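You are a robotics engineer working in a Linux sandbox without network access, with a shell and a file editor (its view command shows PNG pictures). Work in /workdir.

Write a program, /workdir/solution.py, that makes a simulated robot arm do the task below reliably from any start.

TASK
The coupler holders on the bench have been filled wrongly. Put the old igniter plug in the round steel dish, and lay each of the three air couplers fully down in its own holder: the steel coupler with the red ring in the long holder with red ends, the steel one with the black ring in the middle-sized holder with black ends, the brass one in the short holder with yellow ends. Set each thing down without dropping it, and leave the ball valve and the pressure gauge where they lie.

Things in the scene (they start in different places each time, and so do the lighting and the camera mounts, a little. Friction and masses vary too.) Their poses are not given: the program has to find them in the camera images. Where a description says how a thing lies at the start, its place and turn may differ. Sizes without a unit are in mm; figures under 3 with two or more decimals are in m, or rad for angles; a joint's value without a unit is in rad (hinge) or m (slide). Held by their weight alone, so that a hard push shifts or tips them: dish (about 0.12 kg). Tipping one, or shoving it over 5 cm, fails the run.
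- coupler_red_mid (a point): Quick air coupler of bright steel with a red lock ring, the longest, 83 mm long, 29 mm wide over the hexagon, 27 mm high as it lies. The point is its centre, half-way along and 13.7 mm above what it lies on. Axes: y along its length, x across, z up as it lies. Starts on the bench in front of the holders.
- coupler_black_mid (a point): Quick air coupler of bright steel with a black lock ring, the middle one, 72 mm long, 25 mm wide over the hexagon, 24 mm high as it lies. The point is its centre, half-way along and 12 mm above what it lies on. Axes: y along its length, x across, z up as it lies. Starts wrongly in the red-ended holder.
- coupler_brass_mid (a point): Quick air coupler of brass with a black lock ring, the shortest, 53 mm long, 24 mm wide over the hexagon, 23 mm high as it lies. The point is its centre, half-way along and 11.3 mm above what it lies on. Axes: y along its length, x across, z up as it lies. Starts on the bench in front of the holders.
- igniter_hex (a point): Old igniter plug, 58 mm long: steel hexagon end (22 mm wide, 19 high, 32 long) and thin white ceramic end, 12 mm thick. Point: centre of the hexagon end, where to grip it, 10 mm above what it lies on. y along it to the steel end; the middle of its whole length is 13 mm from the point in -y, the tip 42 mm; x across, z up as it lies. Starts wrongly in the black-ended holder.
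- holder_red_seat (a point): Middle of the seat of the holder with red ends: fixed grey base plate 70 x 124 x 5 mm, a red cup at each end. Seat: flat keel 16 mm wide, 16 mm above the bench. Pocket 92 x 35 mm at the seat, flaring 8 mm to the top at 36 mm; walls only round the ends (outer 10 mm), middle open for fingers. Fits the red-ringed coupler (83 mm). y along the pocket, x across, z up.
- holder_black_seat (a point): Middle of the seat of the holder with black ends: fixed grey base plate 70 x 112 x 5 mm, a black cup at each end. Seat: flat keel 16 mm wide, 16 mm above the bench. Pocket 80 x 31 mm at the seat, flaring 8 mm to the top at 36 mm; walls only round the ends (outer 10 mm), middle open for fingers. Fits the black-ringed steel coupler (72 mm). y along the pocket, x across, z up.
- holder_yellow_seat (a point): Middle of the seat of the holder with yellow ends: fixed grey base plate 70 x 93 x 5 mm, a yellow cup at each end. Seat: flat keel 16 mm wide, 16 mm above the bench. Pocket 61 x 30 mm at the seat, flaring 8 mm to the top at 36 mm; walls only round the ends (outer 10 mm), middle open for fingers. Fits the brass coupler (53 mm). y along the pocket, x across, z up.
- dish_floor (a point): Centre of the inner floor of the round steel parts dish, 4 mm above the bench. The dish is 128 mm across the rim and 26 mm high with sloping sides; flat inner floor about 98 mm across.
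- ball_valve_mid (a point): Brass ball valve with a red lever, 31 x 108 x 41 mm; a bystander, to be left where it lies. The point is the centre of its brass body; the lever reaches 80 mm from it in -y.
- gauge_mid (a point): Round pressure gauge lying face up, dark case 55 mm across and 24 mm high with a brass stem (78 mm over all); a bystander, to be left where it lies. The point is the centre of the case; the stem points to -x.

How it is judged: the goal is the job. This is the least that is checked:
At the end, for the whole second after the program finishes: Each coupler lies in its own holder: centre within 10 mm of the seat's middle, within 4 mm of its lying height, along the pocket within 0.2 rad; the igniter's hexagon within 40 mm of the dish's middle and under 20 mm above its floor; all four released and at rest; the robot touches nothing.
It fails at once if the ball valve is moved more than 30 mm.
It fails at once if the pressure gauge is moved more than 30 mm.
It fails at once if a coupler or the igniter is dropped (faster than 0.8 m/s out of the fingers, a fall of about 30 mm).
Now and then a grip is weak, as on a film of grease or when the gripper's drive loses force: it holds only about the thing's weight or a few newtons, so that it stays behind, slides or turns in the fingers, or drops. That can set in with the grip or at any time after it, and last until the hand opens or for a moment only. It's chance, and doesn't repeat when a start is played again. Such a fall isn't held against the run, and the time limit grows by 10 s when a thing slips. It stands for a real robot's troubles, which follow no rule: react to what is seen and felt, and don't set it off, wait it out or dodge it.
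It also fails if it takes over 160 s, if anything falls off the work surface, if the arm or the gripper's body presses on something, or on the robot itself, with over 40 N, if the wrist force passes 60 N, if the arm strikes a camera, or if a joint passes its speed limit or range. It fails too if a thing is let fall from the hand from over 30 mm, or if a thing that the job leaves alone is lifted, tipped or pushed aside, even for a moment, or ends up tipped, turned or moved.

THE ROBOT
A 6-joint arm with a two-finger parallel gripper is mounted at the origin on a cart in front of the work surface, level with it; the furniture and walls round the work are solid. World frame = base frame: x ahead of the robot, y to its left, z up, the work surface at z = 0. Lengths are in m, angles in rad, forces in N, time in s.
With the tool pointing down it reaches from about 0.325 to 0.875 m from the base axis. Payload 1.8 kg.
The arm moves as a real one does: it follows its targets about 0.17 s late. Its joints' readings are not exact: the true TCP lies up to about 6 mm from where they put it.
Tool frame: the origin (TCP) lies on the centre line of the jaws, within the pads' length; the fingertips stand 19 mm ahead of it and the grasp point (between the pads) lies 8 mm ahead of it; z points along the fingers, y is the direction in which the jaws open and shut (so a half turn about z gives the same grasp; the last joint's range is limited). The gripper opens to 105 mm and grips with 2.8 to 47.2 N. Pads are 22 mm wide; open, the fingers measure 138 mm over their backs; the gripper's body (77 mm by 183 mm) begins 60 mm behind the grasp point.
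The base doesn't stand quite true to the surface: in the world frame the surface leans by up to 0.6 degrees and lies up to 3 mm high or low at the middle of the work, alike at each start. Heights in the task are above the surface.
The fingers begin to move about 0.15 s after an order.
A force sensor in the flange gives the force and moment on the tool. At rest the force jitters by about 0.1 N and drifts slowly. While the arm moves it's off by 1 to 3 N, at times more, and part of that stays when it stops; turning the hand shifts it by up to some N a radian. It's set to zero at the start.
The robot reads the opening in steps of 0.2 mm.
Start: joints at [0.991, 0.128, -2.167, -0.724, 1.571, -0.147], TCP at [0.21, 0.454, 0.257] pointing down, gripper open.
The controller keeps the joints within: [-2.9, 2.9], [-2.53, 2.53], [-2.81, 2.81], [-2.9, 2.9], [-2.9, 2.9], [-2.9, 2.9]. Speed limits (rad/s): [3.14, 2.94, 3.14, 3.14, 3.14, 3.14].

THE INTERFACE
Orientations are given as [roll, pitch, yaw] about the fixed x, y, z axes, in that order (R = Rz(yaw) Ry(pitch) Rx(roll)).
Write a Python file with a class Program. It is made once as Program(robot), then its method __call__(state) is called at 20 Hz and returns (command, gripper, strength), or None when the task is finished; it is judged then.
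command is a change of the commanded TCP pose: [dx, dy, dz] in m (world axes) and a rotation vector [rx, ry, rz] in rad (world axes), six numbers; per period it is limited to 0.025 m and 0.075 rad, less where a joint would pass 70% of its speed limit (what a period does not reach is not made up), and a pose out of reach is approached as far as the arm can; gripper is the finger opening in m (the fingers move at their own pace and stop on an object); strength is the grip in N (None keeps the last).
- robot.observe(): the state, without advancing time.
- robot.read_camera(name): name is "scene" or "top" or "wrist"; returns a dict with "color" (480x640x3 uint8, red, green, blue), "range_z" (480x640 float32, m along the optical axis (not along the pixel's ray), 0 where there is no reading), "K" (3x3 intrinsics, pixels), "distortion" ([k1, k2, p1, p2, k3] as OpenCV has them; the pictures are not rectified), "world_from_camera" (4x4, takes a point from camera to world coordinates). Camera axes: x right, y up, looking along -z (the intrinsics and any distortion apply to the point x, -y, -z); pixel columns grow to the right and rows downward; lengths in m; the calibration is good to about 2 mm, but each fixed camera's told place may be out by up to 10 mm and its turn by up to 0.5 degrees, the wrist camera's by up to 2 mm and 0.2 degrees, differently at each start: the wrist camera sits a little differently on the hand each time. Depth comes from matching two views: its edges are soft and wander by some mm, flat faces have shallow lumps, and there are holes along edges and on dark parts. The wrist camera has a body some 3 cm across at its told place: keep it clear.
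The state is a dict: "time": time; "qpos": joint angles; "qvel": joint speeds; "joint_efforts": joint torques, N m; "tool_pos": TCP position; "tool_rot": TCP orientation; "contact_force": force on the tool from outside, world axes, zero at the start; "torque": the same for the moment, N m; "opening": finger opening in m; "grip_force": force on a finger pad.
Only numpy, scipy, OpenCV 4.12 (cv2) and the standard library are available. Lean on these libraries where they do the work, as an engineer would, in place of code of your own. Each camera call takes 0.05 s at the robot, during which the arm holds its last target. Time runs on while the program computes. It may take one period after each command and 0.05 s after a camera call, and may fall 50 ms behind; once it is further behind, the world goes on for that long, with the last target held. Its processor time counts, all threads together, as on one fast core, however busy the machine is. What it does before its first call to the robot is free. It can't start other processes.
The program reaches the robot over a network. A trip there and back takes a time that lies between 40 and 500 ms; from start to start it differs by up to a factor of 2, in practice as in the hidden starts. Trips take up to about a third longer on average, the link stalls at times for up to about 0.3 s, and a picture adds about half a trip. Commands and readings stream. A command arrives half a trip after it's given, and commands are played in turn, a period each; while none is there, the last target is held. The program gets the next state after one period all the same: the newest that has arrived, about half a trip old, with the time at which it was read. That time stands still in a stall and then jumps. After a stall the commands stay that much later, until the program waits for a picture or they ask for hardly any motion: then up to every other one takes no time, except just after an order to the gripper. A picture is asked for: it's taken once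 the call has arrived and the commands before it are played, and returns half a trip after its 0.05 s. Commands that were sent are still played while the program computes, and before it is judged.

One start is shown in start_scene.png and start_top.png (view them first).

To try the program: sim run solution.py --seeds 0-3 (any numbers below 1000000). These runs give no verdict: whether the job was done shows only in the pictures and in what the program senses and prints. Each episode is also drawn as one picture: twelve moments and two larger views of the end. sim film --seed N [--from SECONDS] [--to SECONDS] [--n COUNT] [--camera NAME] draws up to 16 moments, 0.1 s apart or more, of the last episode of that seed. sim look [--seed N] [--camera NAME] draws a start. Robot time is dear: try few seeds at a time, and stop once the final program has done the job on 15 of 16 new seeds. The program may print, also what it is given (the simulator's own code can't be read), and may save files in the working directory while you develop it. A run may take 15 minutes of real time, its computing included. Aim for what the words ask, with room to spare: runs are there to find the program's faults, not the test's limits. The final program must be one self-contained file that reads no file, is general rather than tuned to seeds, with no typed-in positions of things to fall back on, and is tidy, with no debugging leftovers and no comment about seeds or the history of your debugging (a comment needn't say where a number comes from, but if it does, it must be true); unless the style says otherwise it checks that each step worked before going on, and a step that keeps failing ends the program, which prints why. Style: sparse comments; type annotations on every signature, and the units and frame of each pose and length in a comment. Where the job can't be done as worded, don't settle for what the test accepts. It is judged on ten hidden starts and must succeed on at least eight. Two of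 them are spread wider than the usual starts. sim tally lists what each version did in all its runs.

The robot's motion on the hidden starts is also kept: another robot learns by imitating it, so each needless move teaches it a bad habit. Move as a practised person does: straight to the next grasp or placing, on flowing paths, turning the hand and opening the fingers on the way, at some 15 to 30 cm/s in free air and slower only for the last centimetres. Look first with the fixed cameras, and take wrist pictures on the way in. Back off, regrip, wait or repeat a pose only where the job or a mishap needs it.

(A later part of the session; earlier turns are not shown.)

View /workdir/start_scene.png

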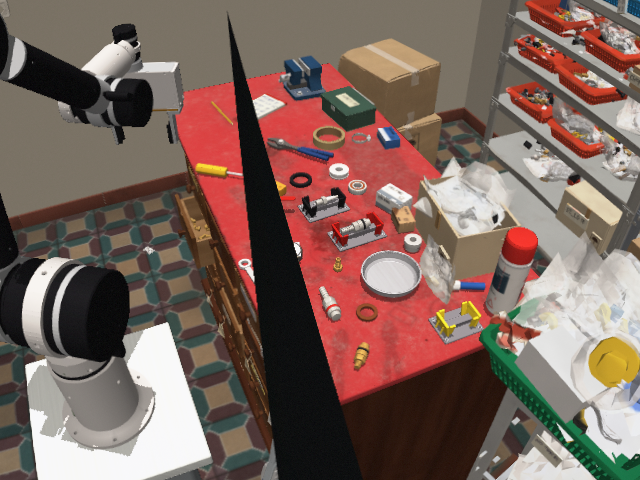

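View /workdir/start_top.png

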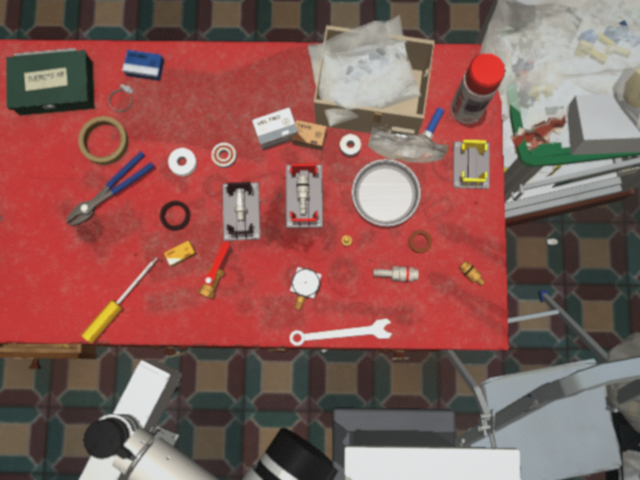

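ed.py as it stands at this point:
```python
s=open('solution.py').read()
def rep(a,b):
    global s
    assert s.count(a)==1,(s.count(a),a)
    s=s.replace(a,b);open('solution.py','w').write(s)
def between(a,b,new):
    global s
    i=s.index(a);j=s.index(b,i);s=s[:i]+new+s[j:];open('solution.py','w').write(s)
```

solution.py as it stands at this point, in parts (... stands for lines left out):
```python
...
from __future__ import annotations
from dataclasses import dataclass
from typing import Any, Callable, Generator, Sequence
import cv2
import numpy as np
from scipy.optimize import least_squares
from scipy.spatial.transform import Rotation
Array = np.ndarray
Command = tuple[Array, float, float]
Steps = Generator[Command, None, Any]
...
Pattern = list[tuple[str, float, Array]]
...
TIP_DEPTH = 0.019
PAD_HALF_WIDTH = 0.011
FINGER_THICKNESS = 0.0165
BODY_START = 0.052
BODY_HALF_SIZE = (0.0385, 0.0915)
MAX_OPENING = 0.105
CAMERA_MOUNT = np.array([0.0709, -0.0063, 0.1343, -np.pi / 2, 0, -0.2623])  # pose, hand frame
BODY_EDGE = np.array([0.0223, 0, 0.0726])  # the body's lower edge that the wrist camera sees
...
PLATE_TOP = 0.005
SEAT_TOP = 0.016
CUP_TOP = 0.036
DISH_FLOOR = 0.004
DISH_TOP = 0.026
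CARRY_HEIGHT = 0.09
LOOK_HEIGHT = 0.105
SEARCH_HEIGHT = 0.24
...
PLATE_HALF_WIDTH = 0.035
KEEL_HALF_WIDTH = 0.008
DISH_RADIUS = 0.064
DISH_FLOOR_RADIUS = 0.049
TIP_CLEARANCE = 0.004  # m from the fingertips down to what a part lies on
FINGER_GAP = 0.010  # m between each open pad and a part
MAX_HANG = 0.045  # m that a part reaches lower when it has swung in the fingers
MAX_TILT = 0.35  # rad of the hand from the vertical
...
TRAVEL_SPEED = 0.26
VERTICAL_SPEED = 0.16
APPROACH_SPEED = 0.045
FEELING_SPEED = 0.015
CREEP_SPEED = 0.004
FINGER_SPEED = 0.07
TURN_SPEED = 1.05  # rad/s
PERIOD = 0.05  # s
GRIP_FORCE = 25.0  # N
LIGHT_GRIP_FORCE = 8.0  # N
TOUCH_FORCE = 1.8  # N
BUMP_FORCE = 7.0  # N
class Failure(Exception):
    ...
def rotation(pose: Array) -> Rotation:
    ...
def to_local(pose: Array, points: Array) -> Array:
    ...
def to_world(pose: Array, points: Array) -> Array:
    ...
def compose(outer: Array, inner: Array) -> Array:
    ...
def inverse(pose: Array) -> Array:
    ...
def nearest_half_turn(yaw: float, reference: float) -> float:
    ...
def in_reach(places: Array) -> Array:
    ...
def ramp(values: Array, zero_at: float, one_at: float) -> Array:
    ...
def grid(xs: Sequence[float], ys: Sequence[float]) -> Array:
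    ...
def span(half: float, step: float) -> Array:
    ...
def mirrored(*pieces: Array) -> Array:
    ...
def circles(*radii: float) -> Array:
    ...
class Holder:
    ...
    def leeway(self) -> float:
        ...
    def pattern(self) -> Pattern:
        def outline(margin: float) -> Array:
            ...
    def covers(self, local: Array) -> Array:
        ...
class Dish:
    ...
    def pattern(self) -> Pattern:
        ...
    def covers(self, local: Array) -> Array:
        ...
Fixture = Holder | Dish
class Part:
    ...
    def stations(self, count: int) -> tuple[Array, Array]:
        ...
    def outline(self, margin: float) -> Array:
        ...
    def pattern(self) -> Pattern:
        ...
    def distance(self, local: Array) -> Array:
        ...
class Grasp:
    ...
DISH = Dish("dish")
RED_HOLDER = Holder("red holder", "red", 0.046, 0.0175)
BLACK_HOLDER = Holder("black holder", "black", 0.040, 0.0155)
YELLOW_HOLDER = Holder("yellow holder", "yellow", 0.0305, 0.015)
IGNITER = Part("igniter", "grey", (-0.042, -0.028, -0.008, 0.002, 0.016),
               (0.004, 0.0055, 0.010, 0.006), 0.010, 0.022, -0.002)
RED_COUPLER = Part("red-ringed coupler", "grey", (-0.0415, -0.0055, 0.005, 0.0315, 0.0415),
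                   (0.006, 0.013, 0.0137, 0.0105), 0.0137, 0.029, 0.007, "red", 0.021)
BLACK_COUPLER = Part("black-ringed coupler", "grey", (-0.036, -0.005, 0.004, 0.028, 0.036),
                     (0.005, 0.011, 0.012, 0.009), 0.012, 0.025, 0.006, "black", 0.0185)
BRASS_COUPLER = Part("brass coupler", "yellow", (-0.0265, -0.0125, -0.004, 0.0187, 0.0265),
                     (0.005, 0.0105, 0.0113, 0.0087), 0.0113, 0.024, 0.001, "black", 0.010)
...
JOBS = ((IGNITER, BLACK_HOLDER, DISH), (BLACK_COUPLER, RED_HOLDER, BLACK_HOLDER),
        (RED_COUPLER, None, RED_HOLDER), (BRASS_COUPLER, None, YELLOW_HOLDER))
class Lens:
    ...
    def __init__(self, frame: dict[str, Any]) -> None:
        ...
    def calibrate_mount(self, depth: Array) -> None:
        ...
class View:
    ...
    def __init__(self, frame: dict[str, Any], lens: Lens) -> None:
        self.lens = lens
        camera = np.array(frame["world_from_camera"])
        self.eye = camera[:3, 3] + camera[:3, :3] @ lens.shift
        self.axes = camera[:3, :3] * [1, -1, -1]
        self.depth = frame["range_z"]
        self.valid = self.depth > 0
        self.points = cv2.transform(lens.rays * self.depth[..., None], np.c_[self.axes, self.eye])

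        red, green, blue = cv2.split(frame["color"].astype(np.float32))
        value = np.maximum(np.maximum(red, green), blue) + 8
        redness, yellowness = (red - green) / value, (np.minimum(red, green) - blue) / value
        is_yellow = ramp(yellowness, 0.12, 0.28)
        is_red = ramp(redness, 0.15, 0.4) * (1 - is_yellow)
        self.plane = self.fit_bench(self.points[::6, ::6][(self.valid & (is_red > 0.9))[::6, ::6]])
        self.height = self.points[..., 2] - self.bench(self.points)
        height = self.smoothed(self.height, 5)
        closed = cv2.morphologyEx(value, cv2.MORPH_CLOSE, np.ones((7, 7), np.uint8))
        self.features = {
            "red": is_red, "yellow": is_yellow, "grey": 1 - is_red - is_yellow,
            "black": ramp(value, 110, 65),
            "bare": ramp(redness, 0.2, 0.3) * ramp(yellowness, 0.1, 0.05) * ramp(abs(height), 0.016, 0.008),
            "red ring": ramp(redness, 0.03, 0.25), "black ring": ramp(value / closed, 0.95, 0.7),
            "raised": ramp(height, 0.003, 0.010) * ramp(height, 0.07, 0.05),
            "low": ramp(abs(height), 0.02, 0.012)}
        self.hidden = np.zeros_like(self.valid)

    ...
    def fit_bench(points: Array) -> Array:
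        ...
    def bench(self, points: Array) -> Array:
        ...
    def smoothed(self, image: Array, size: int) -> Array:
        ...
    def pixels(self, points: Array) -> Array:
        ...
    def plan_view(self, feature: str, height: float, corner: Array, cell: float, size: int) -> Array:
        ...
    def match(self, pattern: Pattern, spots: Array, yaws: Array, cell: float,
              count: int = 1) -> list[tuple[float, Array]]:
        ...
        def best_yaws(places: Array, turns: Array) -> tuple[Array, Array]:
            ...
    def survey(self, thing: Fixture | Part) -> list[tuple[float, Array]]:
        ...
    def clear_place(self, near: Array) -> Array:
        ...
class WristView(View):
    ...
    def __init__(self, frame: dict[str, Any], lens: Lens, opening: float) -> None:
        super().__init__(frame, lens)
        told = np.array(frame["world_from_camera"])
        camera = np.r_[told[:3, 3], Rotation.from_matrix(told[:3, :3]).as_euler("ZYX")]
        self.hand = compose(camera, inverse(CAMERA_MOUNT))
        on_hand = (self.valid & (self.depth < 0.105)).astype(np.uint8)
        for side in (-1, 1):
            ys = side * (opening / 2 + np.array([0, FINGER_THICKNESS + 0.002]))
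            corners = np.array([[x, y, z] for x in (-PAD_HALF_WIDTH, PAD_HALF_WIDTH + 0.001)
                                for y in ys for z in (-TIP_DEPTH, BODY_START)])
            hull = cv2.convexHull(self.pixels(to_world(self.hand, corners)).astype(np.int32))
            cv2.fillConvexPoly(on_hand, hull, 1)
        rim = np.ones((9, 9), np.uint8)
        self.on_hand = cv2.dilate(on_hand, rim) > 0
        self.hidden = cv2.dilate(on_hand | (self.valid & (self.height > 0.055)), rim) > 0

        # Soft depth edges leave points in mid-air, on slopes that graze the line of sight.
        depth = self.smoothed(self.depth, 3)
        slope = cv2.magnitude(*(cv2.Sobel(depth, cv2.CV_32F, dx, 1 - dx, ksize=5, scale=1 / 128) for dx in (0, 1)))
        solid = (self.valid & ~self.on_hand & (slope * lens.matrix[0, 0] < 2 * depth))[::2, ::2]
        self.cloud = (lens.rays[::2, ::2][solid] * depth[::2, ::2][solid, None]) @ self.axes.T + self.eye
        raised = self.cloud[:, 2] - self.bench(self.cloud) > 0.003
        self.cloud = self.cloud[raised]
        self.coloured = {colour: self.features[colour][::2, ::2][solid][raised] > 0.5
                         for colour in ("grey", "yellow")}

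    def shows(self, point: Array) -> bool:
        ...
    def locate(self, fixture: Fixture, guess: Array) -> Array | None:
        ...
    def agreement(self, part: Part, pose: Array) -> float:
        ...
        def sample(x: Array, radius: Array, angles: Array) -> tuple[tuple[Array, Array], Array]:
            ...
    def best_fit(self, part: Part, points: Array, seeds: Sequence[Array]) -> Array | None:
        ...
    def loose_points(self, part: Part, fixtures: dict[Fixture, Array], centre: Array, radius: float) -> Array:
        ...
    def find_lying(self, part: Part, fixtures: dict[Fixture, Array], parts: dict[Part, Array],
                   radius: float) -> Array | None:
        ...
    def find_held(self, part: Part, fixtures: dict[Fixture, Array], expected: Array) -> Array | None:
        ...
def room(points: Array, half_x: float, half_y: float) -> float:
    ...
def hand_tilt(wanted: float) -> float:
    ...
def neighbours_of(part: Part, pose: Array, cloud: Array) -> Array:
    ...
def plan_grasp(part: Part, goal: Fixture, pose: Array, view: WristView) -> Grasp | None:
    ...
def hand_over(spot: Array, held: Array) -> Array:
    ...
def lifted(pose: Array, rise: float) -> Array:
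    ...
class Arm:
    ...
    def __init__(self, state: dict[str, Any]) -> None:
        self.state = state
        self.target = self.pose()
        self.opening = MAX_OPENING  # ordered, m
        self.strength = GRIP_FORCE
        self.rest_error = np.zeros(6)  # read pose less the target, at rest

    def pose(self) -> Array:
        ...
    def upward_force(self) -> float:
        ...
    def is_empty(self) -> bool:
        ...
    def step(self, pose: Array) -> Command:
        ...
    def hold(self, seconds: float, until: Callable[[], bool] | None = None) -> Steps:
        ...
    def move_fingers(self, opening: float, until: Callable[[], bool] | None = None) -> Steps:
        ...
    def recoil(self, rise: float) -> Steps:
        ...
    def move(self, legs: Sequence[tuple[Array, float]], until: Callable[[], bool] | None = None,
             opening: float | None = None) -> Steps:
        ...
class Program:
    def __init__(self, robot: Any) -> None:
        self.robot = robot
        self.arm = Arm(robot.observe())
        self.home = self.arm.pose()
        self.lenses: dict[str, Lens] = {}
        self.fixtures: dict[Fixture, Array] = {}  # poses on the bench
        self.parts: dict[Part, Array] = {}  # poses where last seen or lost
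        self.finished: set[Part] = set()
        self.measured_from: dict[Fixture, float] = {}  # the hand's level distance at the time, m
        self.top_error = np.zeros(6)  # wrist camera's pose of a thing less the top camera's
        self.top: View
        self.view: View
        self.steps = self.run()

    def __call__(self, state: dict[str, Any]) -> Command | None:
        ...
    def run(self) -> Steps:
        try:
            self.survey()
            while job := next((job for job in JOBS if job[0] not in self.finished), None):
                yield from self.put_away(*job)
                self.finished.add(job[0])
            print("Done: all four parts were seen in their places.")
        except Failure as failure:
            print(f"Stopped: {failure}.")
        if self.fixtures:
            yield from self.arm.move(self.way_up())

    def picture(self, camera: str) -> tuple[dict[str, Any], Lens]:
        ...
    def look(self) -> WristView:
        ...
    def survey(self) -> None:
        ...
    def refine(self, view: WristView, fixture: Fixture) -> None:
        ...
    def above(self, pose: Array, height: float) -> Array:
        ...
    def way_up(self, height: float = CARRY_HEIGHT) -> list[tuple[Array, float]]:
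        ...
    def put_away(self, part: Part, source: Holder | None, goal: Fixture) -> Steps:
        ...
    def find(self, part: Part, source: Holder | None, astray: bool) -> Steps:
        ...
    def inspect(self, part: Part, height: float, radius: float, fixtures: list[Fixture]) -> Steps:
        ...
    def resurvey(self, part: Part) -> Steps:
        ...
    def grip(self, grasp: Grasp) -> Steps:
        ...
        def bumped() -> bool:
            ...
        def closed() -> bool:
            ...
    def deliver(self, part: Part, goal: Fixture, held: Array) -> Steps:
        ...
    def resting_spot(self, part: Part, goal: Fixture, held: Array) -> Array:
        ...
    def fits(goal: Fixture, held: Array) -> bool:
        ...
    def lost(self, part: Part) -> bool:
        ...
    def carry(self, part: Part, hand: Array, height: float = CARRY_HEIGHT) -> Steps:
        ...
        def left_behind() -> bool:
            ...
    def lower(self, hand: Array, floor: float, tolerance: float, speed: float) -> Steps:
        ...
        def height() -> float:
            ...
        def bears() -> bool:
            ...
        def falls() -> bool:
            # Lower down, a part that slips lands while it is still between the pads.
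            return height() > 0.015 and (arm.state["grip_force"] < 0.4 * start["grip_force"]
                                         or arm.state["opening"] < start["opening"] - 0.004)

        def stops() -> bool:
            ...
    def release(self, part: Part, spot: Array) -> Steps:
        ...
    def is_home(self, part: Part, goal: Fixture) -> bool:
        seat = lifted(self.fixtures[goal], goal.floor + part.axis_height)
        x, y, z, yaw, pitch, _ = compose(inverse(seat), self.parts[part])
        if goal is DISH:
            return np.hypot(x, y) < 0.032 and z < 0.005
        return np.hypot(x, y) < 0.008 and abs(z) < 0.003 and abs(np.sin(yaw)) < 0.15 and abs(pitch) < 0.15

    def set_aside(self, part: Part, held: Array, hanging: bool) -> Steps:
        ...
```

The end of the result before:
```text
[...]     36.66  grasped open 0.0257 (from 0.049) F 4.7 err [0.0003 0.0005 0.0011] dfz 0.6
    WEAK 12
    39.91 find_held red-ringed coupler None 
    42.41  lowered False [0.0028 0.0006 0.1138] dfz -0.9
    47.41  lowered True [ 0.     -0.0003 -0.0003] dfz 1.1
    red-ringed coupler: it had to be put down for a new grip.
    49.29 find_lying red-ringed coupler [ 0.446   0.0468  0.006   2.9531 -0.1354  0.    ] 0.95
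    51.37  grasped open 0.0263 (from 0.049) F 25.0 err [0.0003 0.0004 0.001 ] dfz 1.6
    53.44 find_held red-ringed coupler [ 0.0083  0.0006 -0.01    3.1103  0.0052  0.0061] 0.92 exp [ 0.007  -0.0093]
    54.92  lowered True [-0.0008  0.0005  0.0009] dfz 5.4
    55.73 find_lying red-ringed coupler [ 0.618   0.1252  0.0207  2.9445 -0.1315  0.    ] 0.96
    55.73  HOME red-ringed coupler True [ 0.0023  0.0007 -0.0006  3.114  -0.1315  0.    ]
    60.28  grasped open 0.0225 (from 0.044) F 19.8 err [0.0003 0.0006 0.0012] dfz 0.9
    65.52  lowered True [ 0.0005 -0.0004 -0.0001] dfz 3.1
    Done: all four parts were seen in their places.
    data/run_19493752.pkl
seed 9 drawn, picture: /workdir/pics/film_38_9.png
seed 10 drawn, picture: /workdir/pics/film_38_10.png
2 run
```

```bash
cd /workdir; python3 - <<'E'
from ed import *
rep('0.4 * start["grip_force"]','0.4 * min(start["grip_force"], arm.strength)')
rep("abs(pitch) < 0.15","abs(pitch) < 0.17")
rep('''            while job := next((job for job in JOBS if job[0] not in self.finished), None):
                yield from self.put_away(*job)
                self.finished.add(job[0])
''','''            while pending := [job for job in JOBS if job[0] not in self.finished]:
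                part, source, goal = pending[0]
                yield from self.put_away(part, source, goal)
                self.finished.add(part)
                offset = np.linalg.norm((self.parts[part] - self.fixtures[goal])[:2])
                print(f"{part.name}: lies in the {goal.name}, {1000 * offset:.0f} mm from its middle.")
''')
rep('''        self.home = self.arm.pose()
''','''        self.home = self.arm.pose()  # out of the top camera's view
''')
rep('''        self.target = self.pose()
''','''        self.target = self.pose()  # ordered pose of the hand
''')
rep("camera[:3, :3] @ lens.shift\n","camera[:3, :3] @ lens.shift  # m\n")
rep("self.points[..., 2] - self.bench(self.points)\n","self.points[..., 2] - self.bench(self.points)  # m above the bench\n")
rep("compose(camera, inverse(CAMERA_MOUNT))\n","compose(camera, inverse(CAMERA_MOUNT))  # pose when the picture was taken\n")
rep("self.cloud = self.cloud[raised]\n","self.cloud = self.cloud[raised]  # m, surfaces standing above the bench\n")
E
sed -n '1,85p;/^def room/,$p' solution.py; awk 'length>120' solution.py; wc solution.py
```

```text
"""Put the igniter plug in the dish and each air coupler in its own holder.

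Lengths are in m, angles in rad, forces in N and times in s. A pose is
[x, y, z, yaw, pitch, roll] with R = Rz(yaw) Ry(pitch) Rx(roll). Poses and points
are in the world frame unless a comment says otherwise. The own frame of a part or
holder has x along its length and z up. The hand frame sits at the TCP, with x
towards the wrist camera, y along the jaws' travel and z from the fingertips up.
"""
from __future__ import annotations

from dataclasses import dataclass
from typing import Any, Callable, Generator, Sequence

import cv2
import numpy as np
from scipy.optimize import least_squares
from scipy.spatial.transform import Rotation

Array = np.ndarray
Command = tuple[Array, float, float]
Steps = Generator[Command, None, Any]
# Groups of (feature, height above the bench in m, xy points in the own frame in m).
Pattern = list[tuple[str, float, Array]]

cv2.setNumThreads(1)

# Hand geometry, m, hand frame.
TIP_DEPTH = 0.019
PAD_HALF_WIDTH = 0.011
FINGER_THICKNESS = 0.0165
BODY_START = 0.052
BODY_HALF_SIZE = (0.0385, 0.0915)
MAX_OPENING = 0.105
CAMERA_MOUNT = np.array([0.0709, -0.0063, 0.1343, -np.pi / 2, 0, -0.2623])  # pose, hand frame
BODY_EDGE = np.array([0.0223, 0, 0.0726])  # the body's lower edge that the wrist camera sees

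# Heights above the bench, m.
PLATE_TOP = 0.005
SEAT_TOP = 0.016
CUP_TOP = 0.036
DISH_FLOOR = 0.004
DISH_TOP = 0.026
CARRY_HEIGHT = 0.09
LOOK_HEIGHT = 0.105
SEARCH_HEIGHT = 0.24

# Half sizes, m, own frame.
PLATE_HALF_WIDTH = 0.035
KEEL_HALF_WIDTH = 0.008
DISH_RADIUS = 0.064
DISH_FLOOR_RADIUS = 0.049

TIP_CLEARANCE = 0.004  # m from the fingertips down to what a part lies on
FINGER_GAP = 0.010  # m between each open pad and a part
MAX_HANG = 0.045  # m that a part reaches lower when it has swung in the fingers
MAX_TILT = 0.35  # rad of the hand from the vertical

# Speeds, m/s.
TRAVEL_SPEED = 0.26
VERTICAL_SPEED = 0.16
APPROACH_SPEED = 0.045
FEELING_SPEED = 0.015
CREEP_SPEED = 0.004
FINGER_SPEED = 0.07
TURN_SPEED = 1.05  # rad/s
PERIOD = 0.05  # s

GRIP_FORCE = 25.0  # N
LIGHT_GRIP_FORCE = 8.0  # N
TOUCH_FORCE = 1.8  # N
BUMP_FORCE = 7.0  # N


class Failure(Exception):
    """The job cannot be carried on."""


def rotation(pose: Array) -> Rotation:
    return Rotation.from_euler("ZYX", pose[3:])


def to_local(pose: Array, points: Array) -> Array:
    return (points - pose[:3]) @ rotation(pose).as_matrix()


def room(points: Array, half_x: float, half_y: float) -> float:
    """Distance (m) from a centred rectangle to the nearest xy points, a few strays aside."""
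    distances = np.maximum(abs(points[:, 0]) - half_x, abs(points[:, 1]) - half_y)
    return float(np.partition(distances, 3)[3]) if len(distances) > 3 else 1.0


def hand_tilt(wanted: float) -> float:
    """The hand's pitch: upright unless the wanted one is marked, and never steep."""
    return float(np.clip(wanted, -MAX_TILT, MAX_TILT)) if abs(wanted) > 0.1 else 0.0


def neighbours_of(part: Part, pose: Array, cloud: Array) -> Array:
    """The points near the part that lie outside its footprint."""
    cloud = cloud[np.linalg.norm(cloud[:, :2] - pose[:2], axis=1) < 0.09]
    plan = to_local(pose * [1, 1, 1, 1, 0, 0], cloud) * [1 / np.cos(pose[4]), 1, 0]
    return cloud[part.distance(plan) > 0.004]


def plan_grasp(part: Part, goal: Fixture, pose: Array, view: WristView) -> Grasp | None:
    """The best grasp that keeps the fingers clear of the part's neighbours."""
    pose = lifted(pose, max(view.bench(pose) + part.axis_height - pose[2], 0))
    axis = rotation(pose).apply([1, 0, 0])
    neighbours = neighbours_of(part, pose, view.cloud)
    xs, radii = part.stations(30)
    edge = to_world(pose, np.c_[np.tile(np.linspace(part.ends[0], part.ends[-1], len(xs)), 2),
                                np.r_[radii, -radii], np.zeros(2 * len(xs))])
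    middle = (part.ends[0] + part.ends[-1]) / 2
    regrip_cost = 0.007  # costs are in m of clearance given up
    across = [(shift, skew, min(0.2 * abs(shift), 0.004) + 0.012 * abs(skew)
               + regrip_cost * (abs(part.grip_x + shift) > goal.leeway - 0.002 or abs(skew) > 0.35))
              for shift, skew in grid(span(0.036, 0.003), span(0.45, 0.15))
              if np.any((abs(xs - part.grip_x - shift) < 0.002) & (radii >= 0.005))]
    end_to_end = [(middle - part.grip_x, np.pi / 2, regrip_cost + 0.002)]

    best_merit, best = -np.inf, None
    for shift, skew, cost in sorted(across + end_to_end, key=lambda option: option[2]):
        if best_merit >= 0.007 - cost:
            break
        yaw = nearest_half_turn(pose[3] + skew, np.clip(view.hand[3], -0.7, 0.7))
        hand = np.r_[pose[:3] + axis * (part.grip_x + shift), yaw, hand_tilt(pose[4] * np.cos(yaw - pose[3])), 0]
        hand[:3] = to_world(hand, np.array([0, 0, TIP_DEPTH + TIP_CLEARANCE - part.axis_height]))
        local = to_local(hand, edge)
        ys = local[abs(local[:, 0]) < PAD_HALF_WIDTH + 0.002, 1]
        hand[:3] = to_world(hand, np.array([0, (ys.min() + ys.max()) / 2, 0]))
        width = np.ptp(ys) + part.width - 2 * max(part.radii)
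        obstacles = to_local(hand, neighbours)
        obstacles = obstacles[abs(obstacles[:, 0]) < PAD_HALF_WIDTH + FINGER_GAP]
        for rise in (0, 0.003, 0.0045):
            high = obstacles[obstacles[:, 2] > rise - TIP_DEPTH - 0.0013]
            if room(high, PAD_HALF_WIDTH, width / 2 + FINGER_THICKNESS) < -0.001:
                continue
            for left, right in grid(*[[FINGER_GAP, 0.007, 0.005, 0.003]] * 2):
                opening, offset = width + left + right, np.array([0, (left - right) / 2, rise])
                clearance = min(room(high - offset, PAD_HALF_WIDTH, opening / 2 + FINGER_THICKNESS),
                                left + 0.001, right + 0.001, 0.007)
                merit = clearance - cost - 0.6 * rise
                if opening <= MAX_OPENING and clearance > -0.001 and merit > best_merit:
                    best_merit, best = merit, (np.r_[to_world(hand, offset), hand[3:]], opening, width)
    if best is None:
        return None
    held = compose(inverse(best[0]), pose)
    held[1], held[3] = 0, np.pi / 2 * round(held[3] / (np.pi / 2))
    return Grasp(*best, held)


def hand_over(spot: Array, held: Array) -> Array:
    """Hand pose that brings a held part (pose in the hand frame) to the spot, as level as it can."""
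    skew = nearest_half_turn(held[3], 0)
    yaw = spot[3] - skew if 0.05 < abs(skew) < 0.8 else spot[3]
    hand = np.r_[0, 0, 0, yaw, hand_tilt(-held[4] * np.cos(held[3])), 0]
    hand[:3] = spot[:3] - to_world(hand, held[:3])
    return hand


def lifted(pose: Array, rise: float) -> Array:
    return pose + [0, 0, rise, 0, 0, 0]


class Arm:
    """Streams smooth paths of hand poses and keeps the newest readings."""

    def __init__(self, state: dict[str, Any]) -> None:
        self.state = state
        self.target = self.pose()  # ordered pose of the hand
        self.opening = MAX_OPENING  # ordered, m
        self.strength = GRIP_FORCE
        self.rest_error = np.zeros(6)  # read pose less the target, at rest

    def pose(self) -> Array:
        hand = Rotation.from_euler("xyz", self.state["tool_rot"]) * Rotation.from_euler("x", np.pi)
        return np.r_[self.state["tool_pos"], hand.as_euler("ZYX")]

    def upward_force(self) -> float:
        return float(self.state["contact_force"][2])

    def is_empty(self) -> bool:
        return self.state["opening"] < 0.006

    def step(self, pose: Array) -> Command:
        change = np.r_[pose[:3] - self.target[:3], (rotation(pose) * rotation(self.target).inv()).as_rotvec()]
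        self.target = pose
        return change, self.opening, self.strength

    def hold(self, seconds: float, until: Callable[[], bool] | None = None) -> Steps:
        for _ in range(round(seconds / PERIOD)):
            if until and until():
                return
            yield self.step(self.target)

    def move_fingers(self, opening: float, until: Callable[[], bool] | None = None) -> Steps:
        """Bring the fingers gently to `opening` (m); True if `until` cut it short."""
        start = self.opening or self.state["opening"]
        count = int(np.ceil(abs(opening - start) / (FINGER_SPEED * PERIOD)))
        for value in np.linspace(start, opening, count + 1)[1:]:
            if until and until():
                return True
            self.opening = value
            yield self.step(self.target)
        return False

    def recoil(self, rise: float) -> Steps:
        """Take back a descent at once, to `rise` (m) above the height last read."""
        height = self.pose()[2] - self.rest_error[2] + rise
        while self.target[2] < height - 1e-6:
            yield self.step(lifted(self.target, min(height - self.target[2], 0.012)))

    def move(self, legs: Sequence[tuple[Array, float]], until: Callable[[], bool] | None = None,
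             opening: float | None = None) -> Steps:
        """Follow (pose, speed in m/s) legs with rounded corners; True if `until` cut it short.

        The fingers go to `opening` (m): at once if they are shut, else when the hand is under way.
        """
        poses = np.array([self.target] + [pose for pose, _ in legs])
        changes = np.diff(poses, axis=0)
        durations = np.maximum(np.linalg.norm(changes[:, :3], axis=1) / [speed for _, speed in legs],
                               np.linalg.norm(changes[:, 3:], axis=1) / TURN_SPEED)
        times = np.r_[0, np.cumsum(durations + 1e-6)]
        window = np.hanning(11)[1:-1]
        ticks = PERIOD * np.arange(2 - len(window), np.ceil(times[-1] / PERIOD) + len(window))
        path = np.column_stack([np.convolve(np.interp(ticks, times, column), window / window.sum(), "valid")
                                for column in poses.T])
        for tick, pose in enumerate(path, 1):
            if opening is not None and (tick == len(window) or self.is_empty()):
                self.opening = opening
            if until and until():
                stride = pose - self.target
                stride[2] = max(stride[2], 0)
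                if np.linalg.norm(stride) > 0.002:
                    for share in (0.8, 0.6, 0.4, 0.2):
                        yield self.step(self.target + share * stride)
                return True
            yield self.step(pose)
        return False


class Program:
    def __init__(self, robot: Any) -> None:
        self.robot = robot
        self.arm = Arm(robot.observe())
        self.home = self.arm.pose()  # out of the top camera's view
        self.lenses: dict[str, Lens] = {}
        self.fixtures: dict[Fixture, Array] = {}  # poses on the bench
        self.parts: dict[Part, Array] = {}  # poses where last seen or lost
        self.finished: set[Part] = set()
        self.measured_from: dict[Fixture, float] = {}  # the hand's level distance at the time, m
        self.top_error = np.zeros(6)  # wrist camera's pose of a thing less the top camera's
        self.top: View
        self.view: View
        self.steps = self.run()

    def __call__(self, state: dict[str, Any]) -> Command | None:
        self.arm.state = state
        return next(self.steps, None)

    def run(self) -> Steps:
        try:
            self.survey()
            while pending := [job for job in JOBS if job[0] not in self.finished]:
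                part, source, goal = pending[0]
                yield from self.put_away(part, source, goal)
                self.finished.add(part)
                offset = np.linalg.norm((self.parts[part] - self.fixtures[goal])[:2])
                print(f"{part.name}: lies in the {goal.name}, {1000 * offset:.0f} mm from its middle.")
            print("Done: all four parts were seen in their places.")
        except Failure as failure:
            print(f"Stopped: {failure}.")
        if self.fixtures:
            yield from self.arm.move(self.way_up())

    def picture(self, camera: str) -> tuple[dict[str, Any], Lens]:
        frame = self.robot.read_camera(camera)
        self.arm.state = self.robot.observe()
        if camera not in self.lenses:
            self.lenses[camera] = Lens(frame)
            if camera == "wrist":
                self.lenses[camera].calibrate_mount(frame["range_z"])
        return frame, self.lenses[camera]

    def look(self) -> WristView:
        self.view = WristView(*self.picture("wrist"), self.arm.state["opening"])
        return self.view

    def survey(self) -> None:
        self.top = self.view = View(*self.picture("top"))
        for thing in [goal for _, _, goal in JOBS] + [part for part, source, _ in JOBS if not source]:
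            matches = self.top.survey(thing)
            if not matches or matches[0][0] < 0.65:
                raise Failure(f"the top camera does not show the {thing.name}")
            (self.parts if isinstance(thing, Part) else self.fixtures)[thing] = matches[0][1]
        self.parts.update({part: self.fixtures[source].copy() for part, source, _ in JOBS if source})

    def refine(self, view: WristView, fixture: Fixture) -> None:
        """Measure a fixture from nearer than before; the first also shows how far the top camera is out."""
        distance = np.linalg.norm((view.hand - self.fixtures[fixture])[:2])
        if fixture is not DISH and distance > self.measured_from.get(fixture, np.inf) - 0.035:
            return
        pose = view.locate(fixture, self.fixtures[fixture])
        if pose is None:
            return
        if not self.measured_from:
            self.top_error[:3] = (pose - self.fixtures[fixture])[:3]
            for known in (*self.fixtures.values(), *self.parts.values()):
                known += self.top_error
        self.fixtures[fixture] = pose
        self.measured_from[fixture] = distance

    def above(self, pose: Array, height: float) -> Array:
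        """The pose moved to `height` (m) above the bench."""
        return np.r_[pose[:2], self.view.bench(pose) + height, pose[3:]]

    def way_up(self, height: float = CARRY_HEIGHT) -> list[tuple[Array, float]]:
        """The leg that brings the hand at least `height` (m) above the bench."""
        clear = self.above(self.arm.target, height)
        return [(clear if clear[2] > self.arm.target[2] else self.arm.target, VERTICAL_SPEED)]

    def put_away(self, part: Part, source: Holder | None, goal: Fixture) -> Steps:
        trouble = ""
        for _ in range(6):
            view = yield from self.find(part, source, astray=bool(trouble))
            if self.is_home(part, goal):
                return
            grasp = plan_grasp(part, goal, self.parts[part], view)
            if grasp is None:
                raise Failure(f"there is no room for the fingers round the {part.name}")
            if (yield from self.grip(grasp)):
                trouble = yield from self.deliver(part, goal, grasp.held)
            else:
                trouble = "the grasp missed"
            if not trouble:
                return
            print(f"{part.name}: {trouble}.")
        raise Failure(f"the {part.name} could not be put in the {goal.name}; last time {trouble}")

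    def find(self, part: Part, source: Holder | None, astray: bool) -> Steps:
        """Bring the hand over the part and measure its pose; gives the picture that shows it."""
        everything = list(self.fixtures)
        nearby = everything if astray else [source] if source else []
        if (yield from self.inspect(part, LOOK_HEIGHT, 0.1 if astray else 0.04, nearby)):
            error = self.parts[part] - self.arm.target
            if np.linalg.norm(error[:2]) < 0.04 and abs(np.sin(error[3])) < 0.35:
                return self.view
            guesses = [self.parts[part]]
        elif (yield from self.inspect(part, SEARCH_HEIGHT, 0.22, everything)):
            guesses = [self.parts[part]]
        else:
            guesses = yield from self.resurvey(part)
        for guess in guesses:
            self.parts[part] = guess
            if (yield from self.inspect(part, LOOK_HEIGHT, 0.06, everything)):
                return self.view
        raise Failure(f"the {part.name} cannot be found")

    def inspect(self, part: Part, height: float, radius: float, fixtures: list[Fixture]) -> Steps:
        """Look for the part within `radius` (m) of where it should be, from `height` (m) above the bench."""
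        guess = self.parts[part]
        post = np.r_[guess[:3], nearest_half_turn(guess[3], 0.3 * self.arm.target[3]), 0, 0]
        post[:3] = to_world(post, np.array([-0.012, 0, 0]))  # so the fingers do not hide where they will land
        yield from self.arm.move(self.way_up() + [(self.above(post, height), TRAVEL_SPEED)],
                                 opening=part.width + 2 * FINGER_GAP)
        view = self.look()
        for fixture in fixtures:
            if view.shows(self.fixtures[fixture][:3]):
                self.refine(view, fixture)
        pose = view.find_lying(part, self.fixtures, self.parts, radius)
        if pose is not None:
            self.parts[part] = pose
        return pose is not None

    def resurvey(self, part: Part) -> Steps:
        """Clear the top camera's view and give the poses where it may show the part."""
        yield from self.arm.move([(self.home, TRAVEL_SPEED)])
        self.top = View(*self.picture("top"))
        return [pose + self.top_error for _, pose in self.top.survey(part)]

    def grip(self, grasp: Grasp) -> Steps:
        """Go down and close the fingers; True if they hold something."""
        arm = self.arm
        hand, arm.opening, arm.strength = grasp.hand - arm.rest_error, grasp.opening, GRIP_FORCE
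        lined_up = lifted(hand, np.clip(arm.target[2] - hand[2], 0.012, 0.045))
        free = arm.upward_force()

        def bumped() -> bool:
            return arm.upward_force() - free > BUMP_FORCE

        def closed() -> bool:
            return arm.is_empty() or (arm.state["opening"] < grasp.opening - 0.005 and arm.state["grip_force"] > 0.5)

        legs = [(lined_up, VERTICAL_SPEED), (lifted(hand, 0.012), VERTICAL_SPEED), (hand, APPROACH_SPEED)]
        if (yield from arm.move(legs, bumped)) or (yield from arm.move_fingers(grasp.width - 0.003, bumped)):
            yield from arm.recoil(0.005)
            return False
        arm.opening = 0.0
        yield from arm.hold(1.5, closed)
        arm.rest_error[:3] = np.clip((arm.pose() - arm.target)[:3], -0.0015, 0.0015)
        return not arm.is_empty()

    def deliver(self, part: Part, goal: Fixture, held: Array) -> Steps:
        """Carry the part (pose `held`, hand frame) to its place; gives what went wrong, if anything."""
        spot, seen = self.resting_spot(part, goal, held), held
        for _ in range(2 if self.fits(goal, held) else 0):
            if not (yield from self.carry(part, hand_over(spot, held))):
                return "it slipped out of the fingers"
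            view = self.look()
            if self.lost(part):
                return "it slipped out of the fingers"
            self.refine(view, goal)
            if goal not in self.measured_from:
                continue
            seen = view.find_held(part, self.fixtures, held)
            if seen is None:
                yield from self.arm.hold(0.5, self.arm.is_empty)  # it may be falling just now
                break
            held = seen
            if not self.fits(goal, held):
                break
            spot = self.resting_spot(part, goal, held)
            floor = self.fixtures[goal][2] + min(goal.floor, PLATE_TOP)
            if (yield from self.lower(hand_over(spot, held), floor, 0.004, APPROACH_SPEED)):
                yield from self.release(part, spot)
                pose = self.look().find_lying(part, self.fixtures, self.parts, 0.03)
                if pose is None:
                    return "it was not seen after the release"
                self.parts[part] = pose
                return "" if self.is_home(part, goal) else "it did not come to lie in its place"
        if not (yield from self.set_aside(part, held, hanging=seen is None or abs(seen[4]) > MAX_TILT)):
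            return "it slipped out of the fingers"
        return "it had to be put down for a new grip"

    def resting_spot(self, part: Part, goal: Fixture, held: Array) -> Array:
        """Pose of the part in its place; in the dish, where the hand's body has room."""
        spot = lifted(self.fixtures[goal], goal.floor + part.axis_height)
        spot[3] = nearest_half_turn(spot[3], 0)
        if goal is not DISH:
            return spot
        tall = self.top.points[self.top.valid & (self.top.height > 0.06)] + self.top_error[:3]
        tall = tall[np.linalg.norm(tall[:, :2] - spot[:2], axis=1) < 0.15]
        spot[3] = self.arm.target[3]
        # Shifted so that the thin end, too, lies on the flat floor.
        spot[:3] = to_world(spot, np.array([0.008 * np.cos(held[3]), 0, 0]))
        changes = [np.r_[shift, 0, turn, 0, 0] for shift in grid(*[span(0.006, 0.006)] * 2) for turn in span(0.8, 0.2)]
        return spot + max(changes, key=lambda change: min(room(to_local(spot + change, tall), *BODY_HALF_SIZE), 0.012)
                          - 0.2 * np.linalg.norm(change[:2]) - 0.01 * abs(change[3]))

    @staticmethod
    def fits(goal: Fixture, held: Array) -> bool:
        """Whether the part can be laid in its place as it is held (pose in the hand frame)."""
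        return abs(held[4]) < MAX_TILT + 0.05 and abs(np.sin(held[3])) < 0.3 and abs(held[0]) < goal.leeway

    def lost(self, part: Part) -> bool:
        """Whether the fingers are empty; if so, the part lies below them and may have hit another."""
        if not self.arm.is_empty():
            return False
        self.parts[part] = self.arm.pose()
        self.finished = {other for other in self.finished
                         if np.linalg.norm((self.parts[other] - self.parts[part])[:2]) > 0.05}
        return True

    def carry(self, part: Part, hand: Array, height: float = CARRY_HEIGHT) -> Steps:
        """Take the part over a hand pose at `height` (m) above the bench; False if it is lost."""
        arm = self.arm
        onward = [(self.above(hand, height), TRAVEL_SPEED)]
        start = arm.target[2]

        def left_behind() -> bool:
            return arm.state["grip_force"] < GRIP_FORCE / 5 and arm.pose()[2] < start + 0.02 < arm.target[2]

        if (yield from arm.move(self.way_up(height) + onward, lambda: arm.is_empty() or left_behind())):
            yield from arm.move(self.way_up(height), arm.is_empty)
            yield from arm.move(onward, arm.is_empty)
        return not self.lost(part)

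    def lower(self, hand: Array, floor: float, tolerance: float, speed: float) -> Steps:
        """Go down at `speed` (m/s) until the part bears, keeping the fingertips above z = `floor` (m).

        True if the hand got to within `tolerance` (m) above the hand pose.
        """
        arm = self.arm
        lowest = floor + TIP_CLEARANCE / 2 + TIP_DEPTH * np.cos(hand[4]) + PAD_HALF_WIDTH * abs(np.sin(hand[4]))
        hand = lifted(hand, max(lowest - hand[2], 0))
        start = arm.state
        free = [arm.upward_force()]

        def height() -> float:
            return arm.state["tool_pos"][2] - hand[2]

        def bears() -> bool:
            if height() > max(tolerance, 0.006):
                free.append(arm.upward_force())
            return arm.upward_force() - np.median(free[-12:]) > (TOUCH_FORCE if height() < 0.003 else BUMP_FORCE)

        def falls() -> bool:
            # Lower down, a part that slips lands while it is still between the pads.
            return height() > 0.015 and (arm.state["grip_force"] < 0.4 * min(start["grip_force"], arm.strength)
                                         or arm.state["opening"] < start["opening"] - 0.004)

        def stops() -> bool:
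            return bears() or falls() or arm.is_empty()

        aim = hand - arm.rest_error
        legs = [(lifted(aim, max(tolerance, 0.026)), 0.6 * VERTICAL_SPEED), (lifted(aim, 0.001), speed),
                (lifted(aim, max(lowest - hand[2], -0.005)), CREEP_SPEED)]
        if not (yield from arm.move(legs, stops)):
            yield from arm.hold(1, lambda: stops() or height() < 0.001)
        landed = height() <= tolerance and not falls() and not arm.is_empty()
        yield from arm.recoil(0.0005 if landed else 0.01)
        return landed

    def release(self, part: Part, spot: Array) -> Steps:
        self.parts[part] = spot
        yield from self.arm.move_fingers(min(max(self.arm.state["opening"], part.width) + 0.01, MAX_OPENING))
        yield from self.arm.hold(0.25)

    def is_home(self, part: Part, goal: Fixture) -> bool:
        seat = lifted(self.fixtures[goal], goal.floor + part.axis_height)
        x, y, z, yaw, pitch, _ = compose(inverse(seat), self.parts[part])
        if goal is DISH:
            return np.hypot(x, y) < 0.032 and z < 0.005
        return np.hypot(x, y) < 0.008 and abs(z) < 0.003 and abs(np.sin(yaw)) < 0.15 and abs(pitch) < 0.17

    def set_aside(self, part: Part, held: Array, hanging: bool) -> Steps:
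        """Lay the part (pose `held`, hand frame) on the nearest clear piece of bench; False if it is lost."""
        if self.lost(part):
            return False
        place = self.top.clear_place(self.arm.target[:2] - self.top_error[:2]) + self.top_error[:2]
        spot = self.above(np.r_[place, 0, self.arm.target[3], 0, 0], part.axis_height)
        hand = hand_over(spot, held)
        if hanging:
            hand = self.above(hand, TIP_DEPTH + TIP_CLEARANCE)
        tolerance, speed = (MAX_HANG, FEELING_SPEED) if hanging else (0.01, APPROACH_SPEED)
        for _ in range(3):
            if not (yield from self.carry(part, hand, CARRY_HEIGHT + MAX_HANG * hanging)):
                return False
            if hanging:
                self.arm.strength = LIGHT_GRIP_FORCE  # lets it swing level as its low end meets the bench
            if (yield from self.lower(hand, self.view.bench(hand), tolerance, speed)):
                yield from self.release(part, spot)
                return True
        raise Failure(f"the {part.name} cannot be put down")
 1010  6028 51175 solution.py
```

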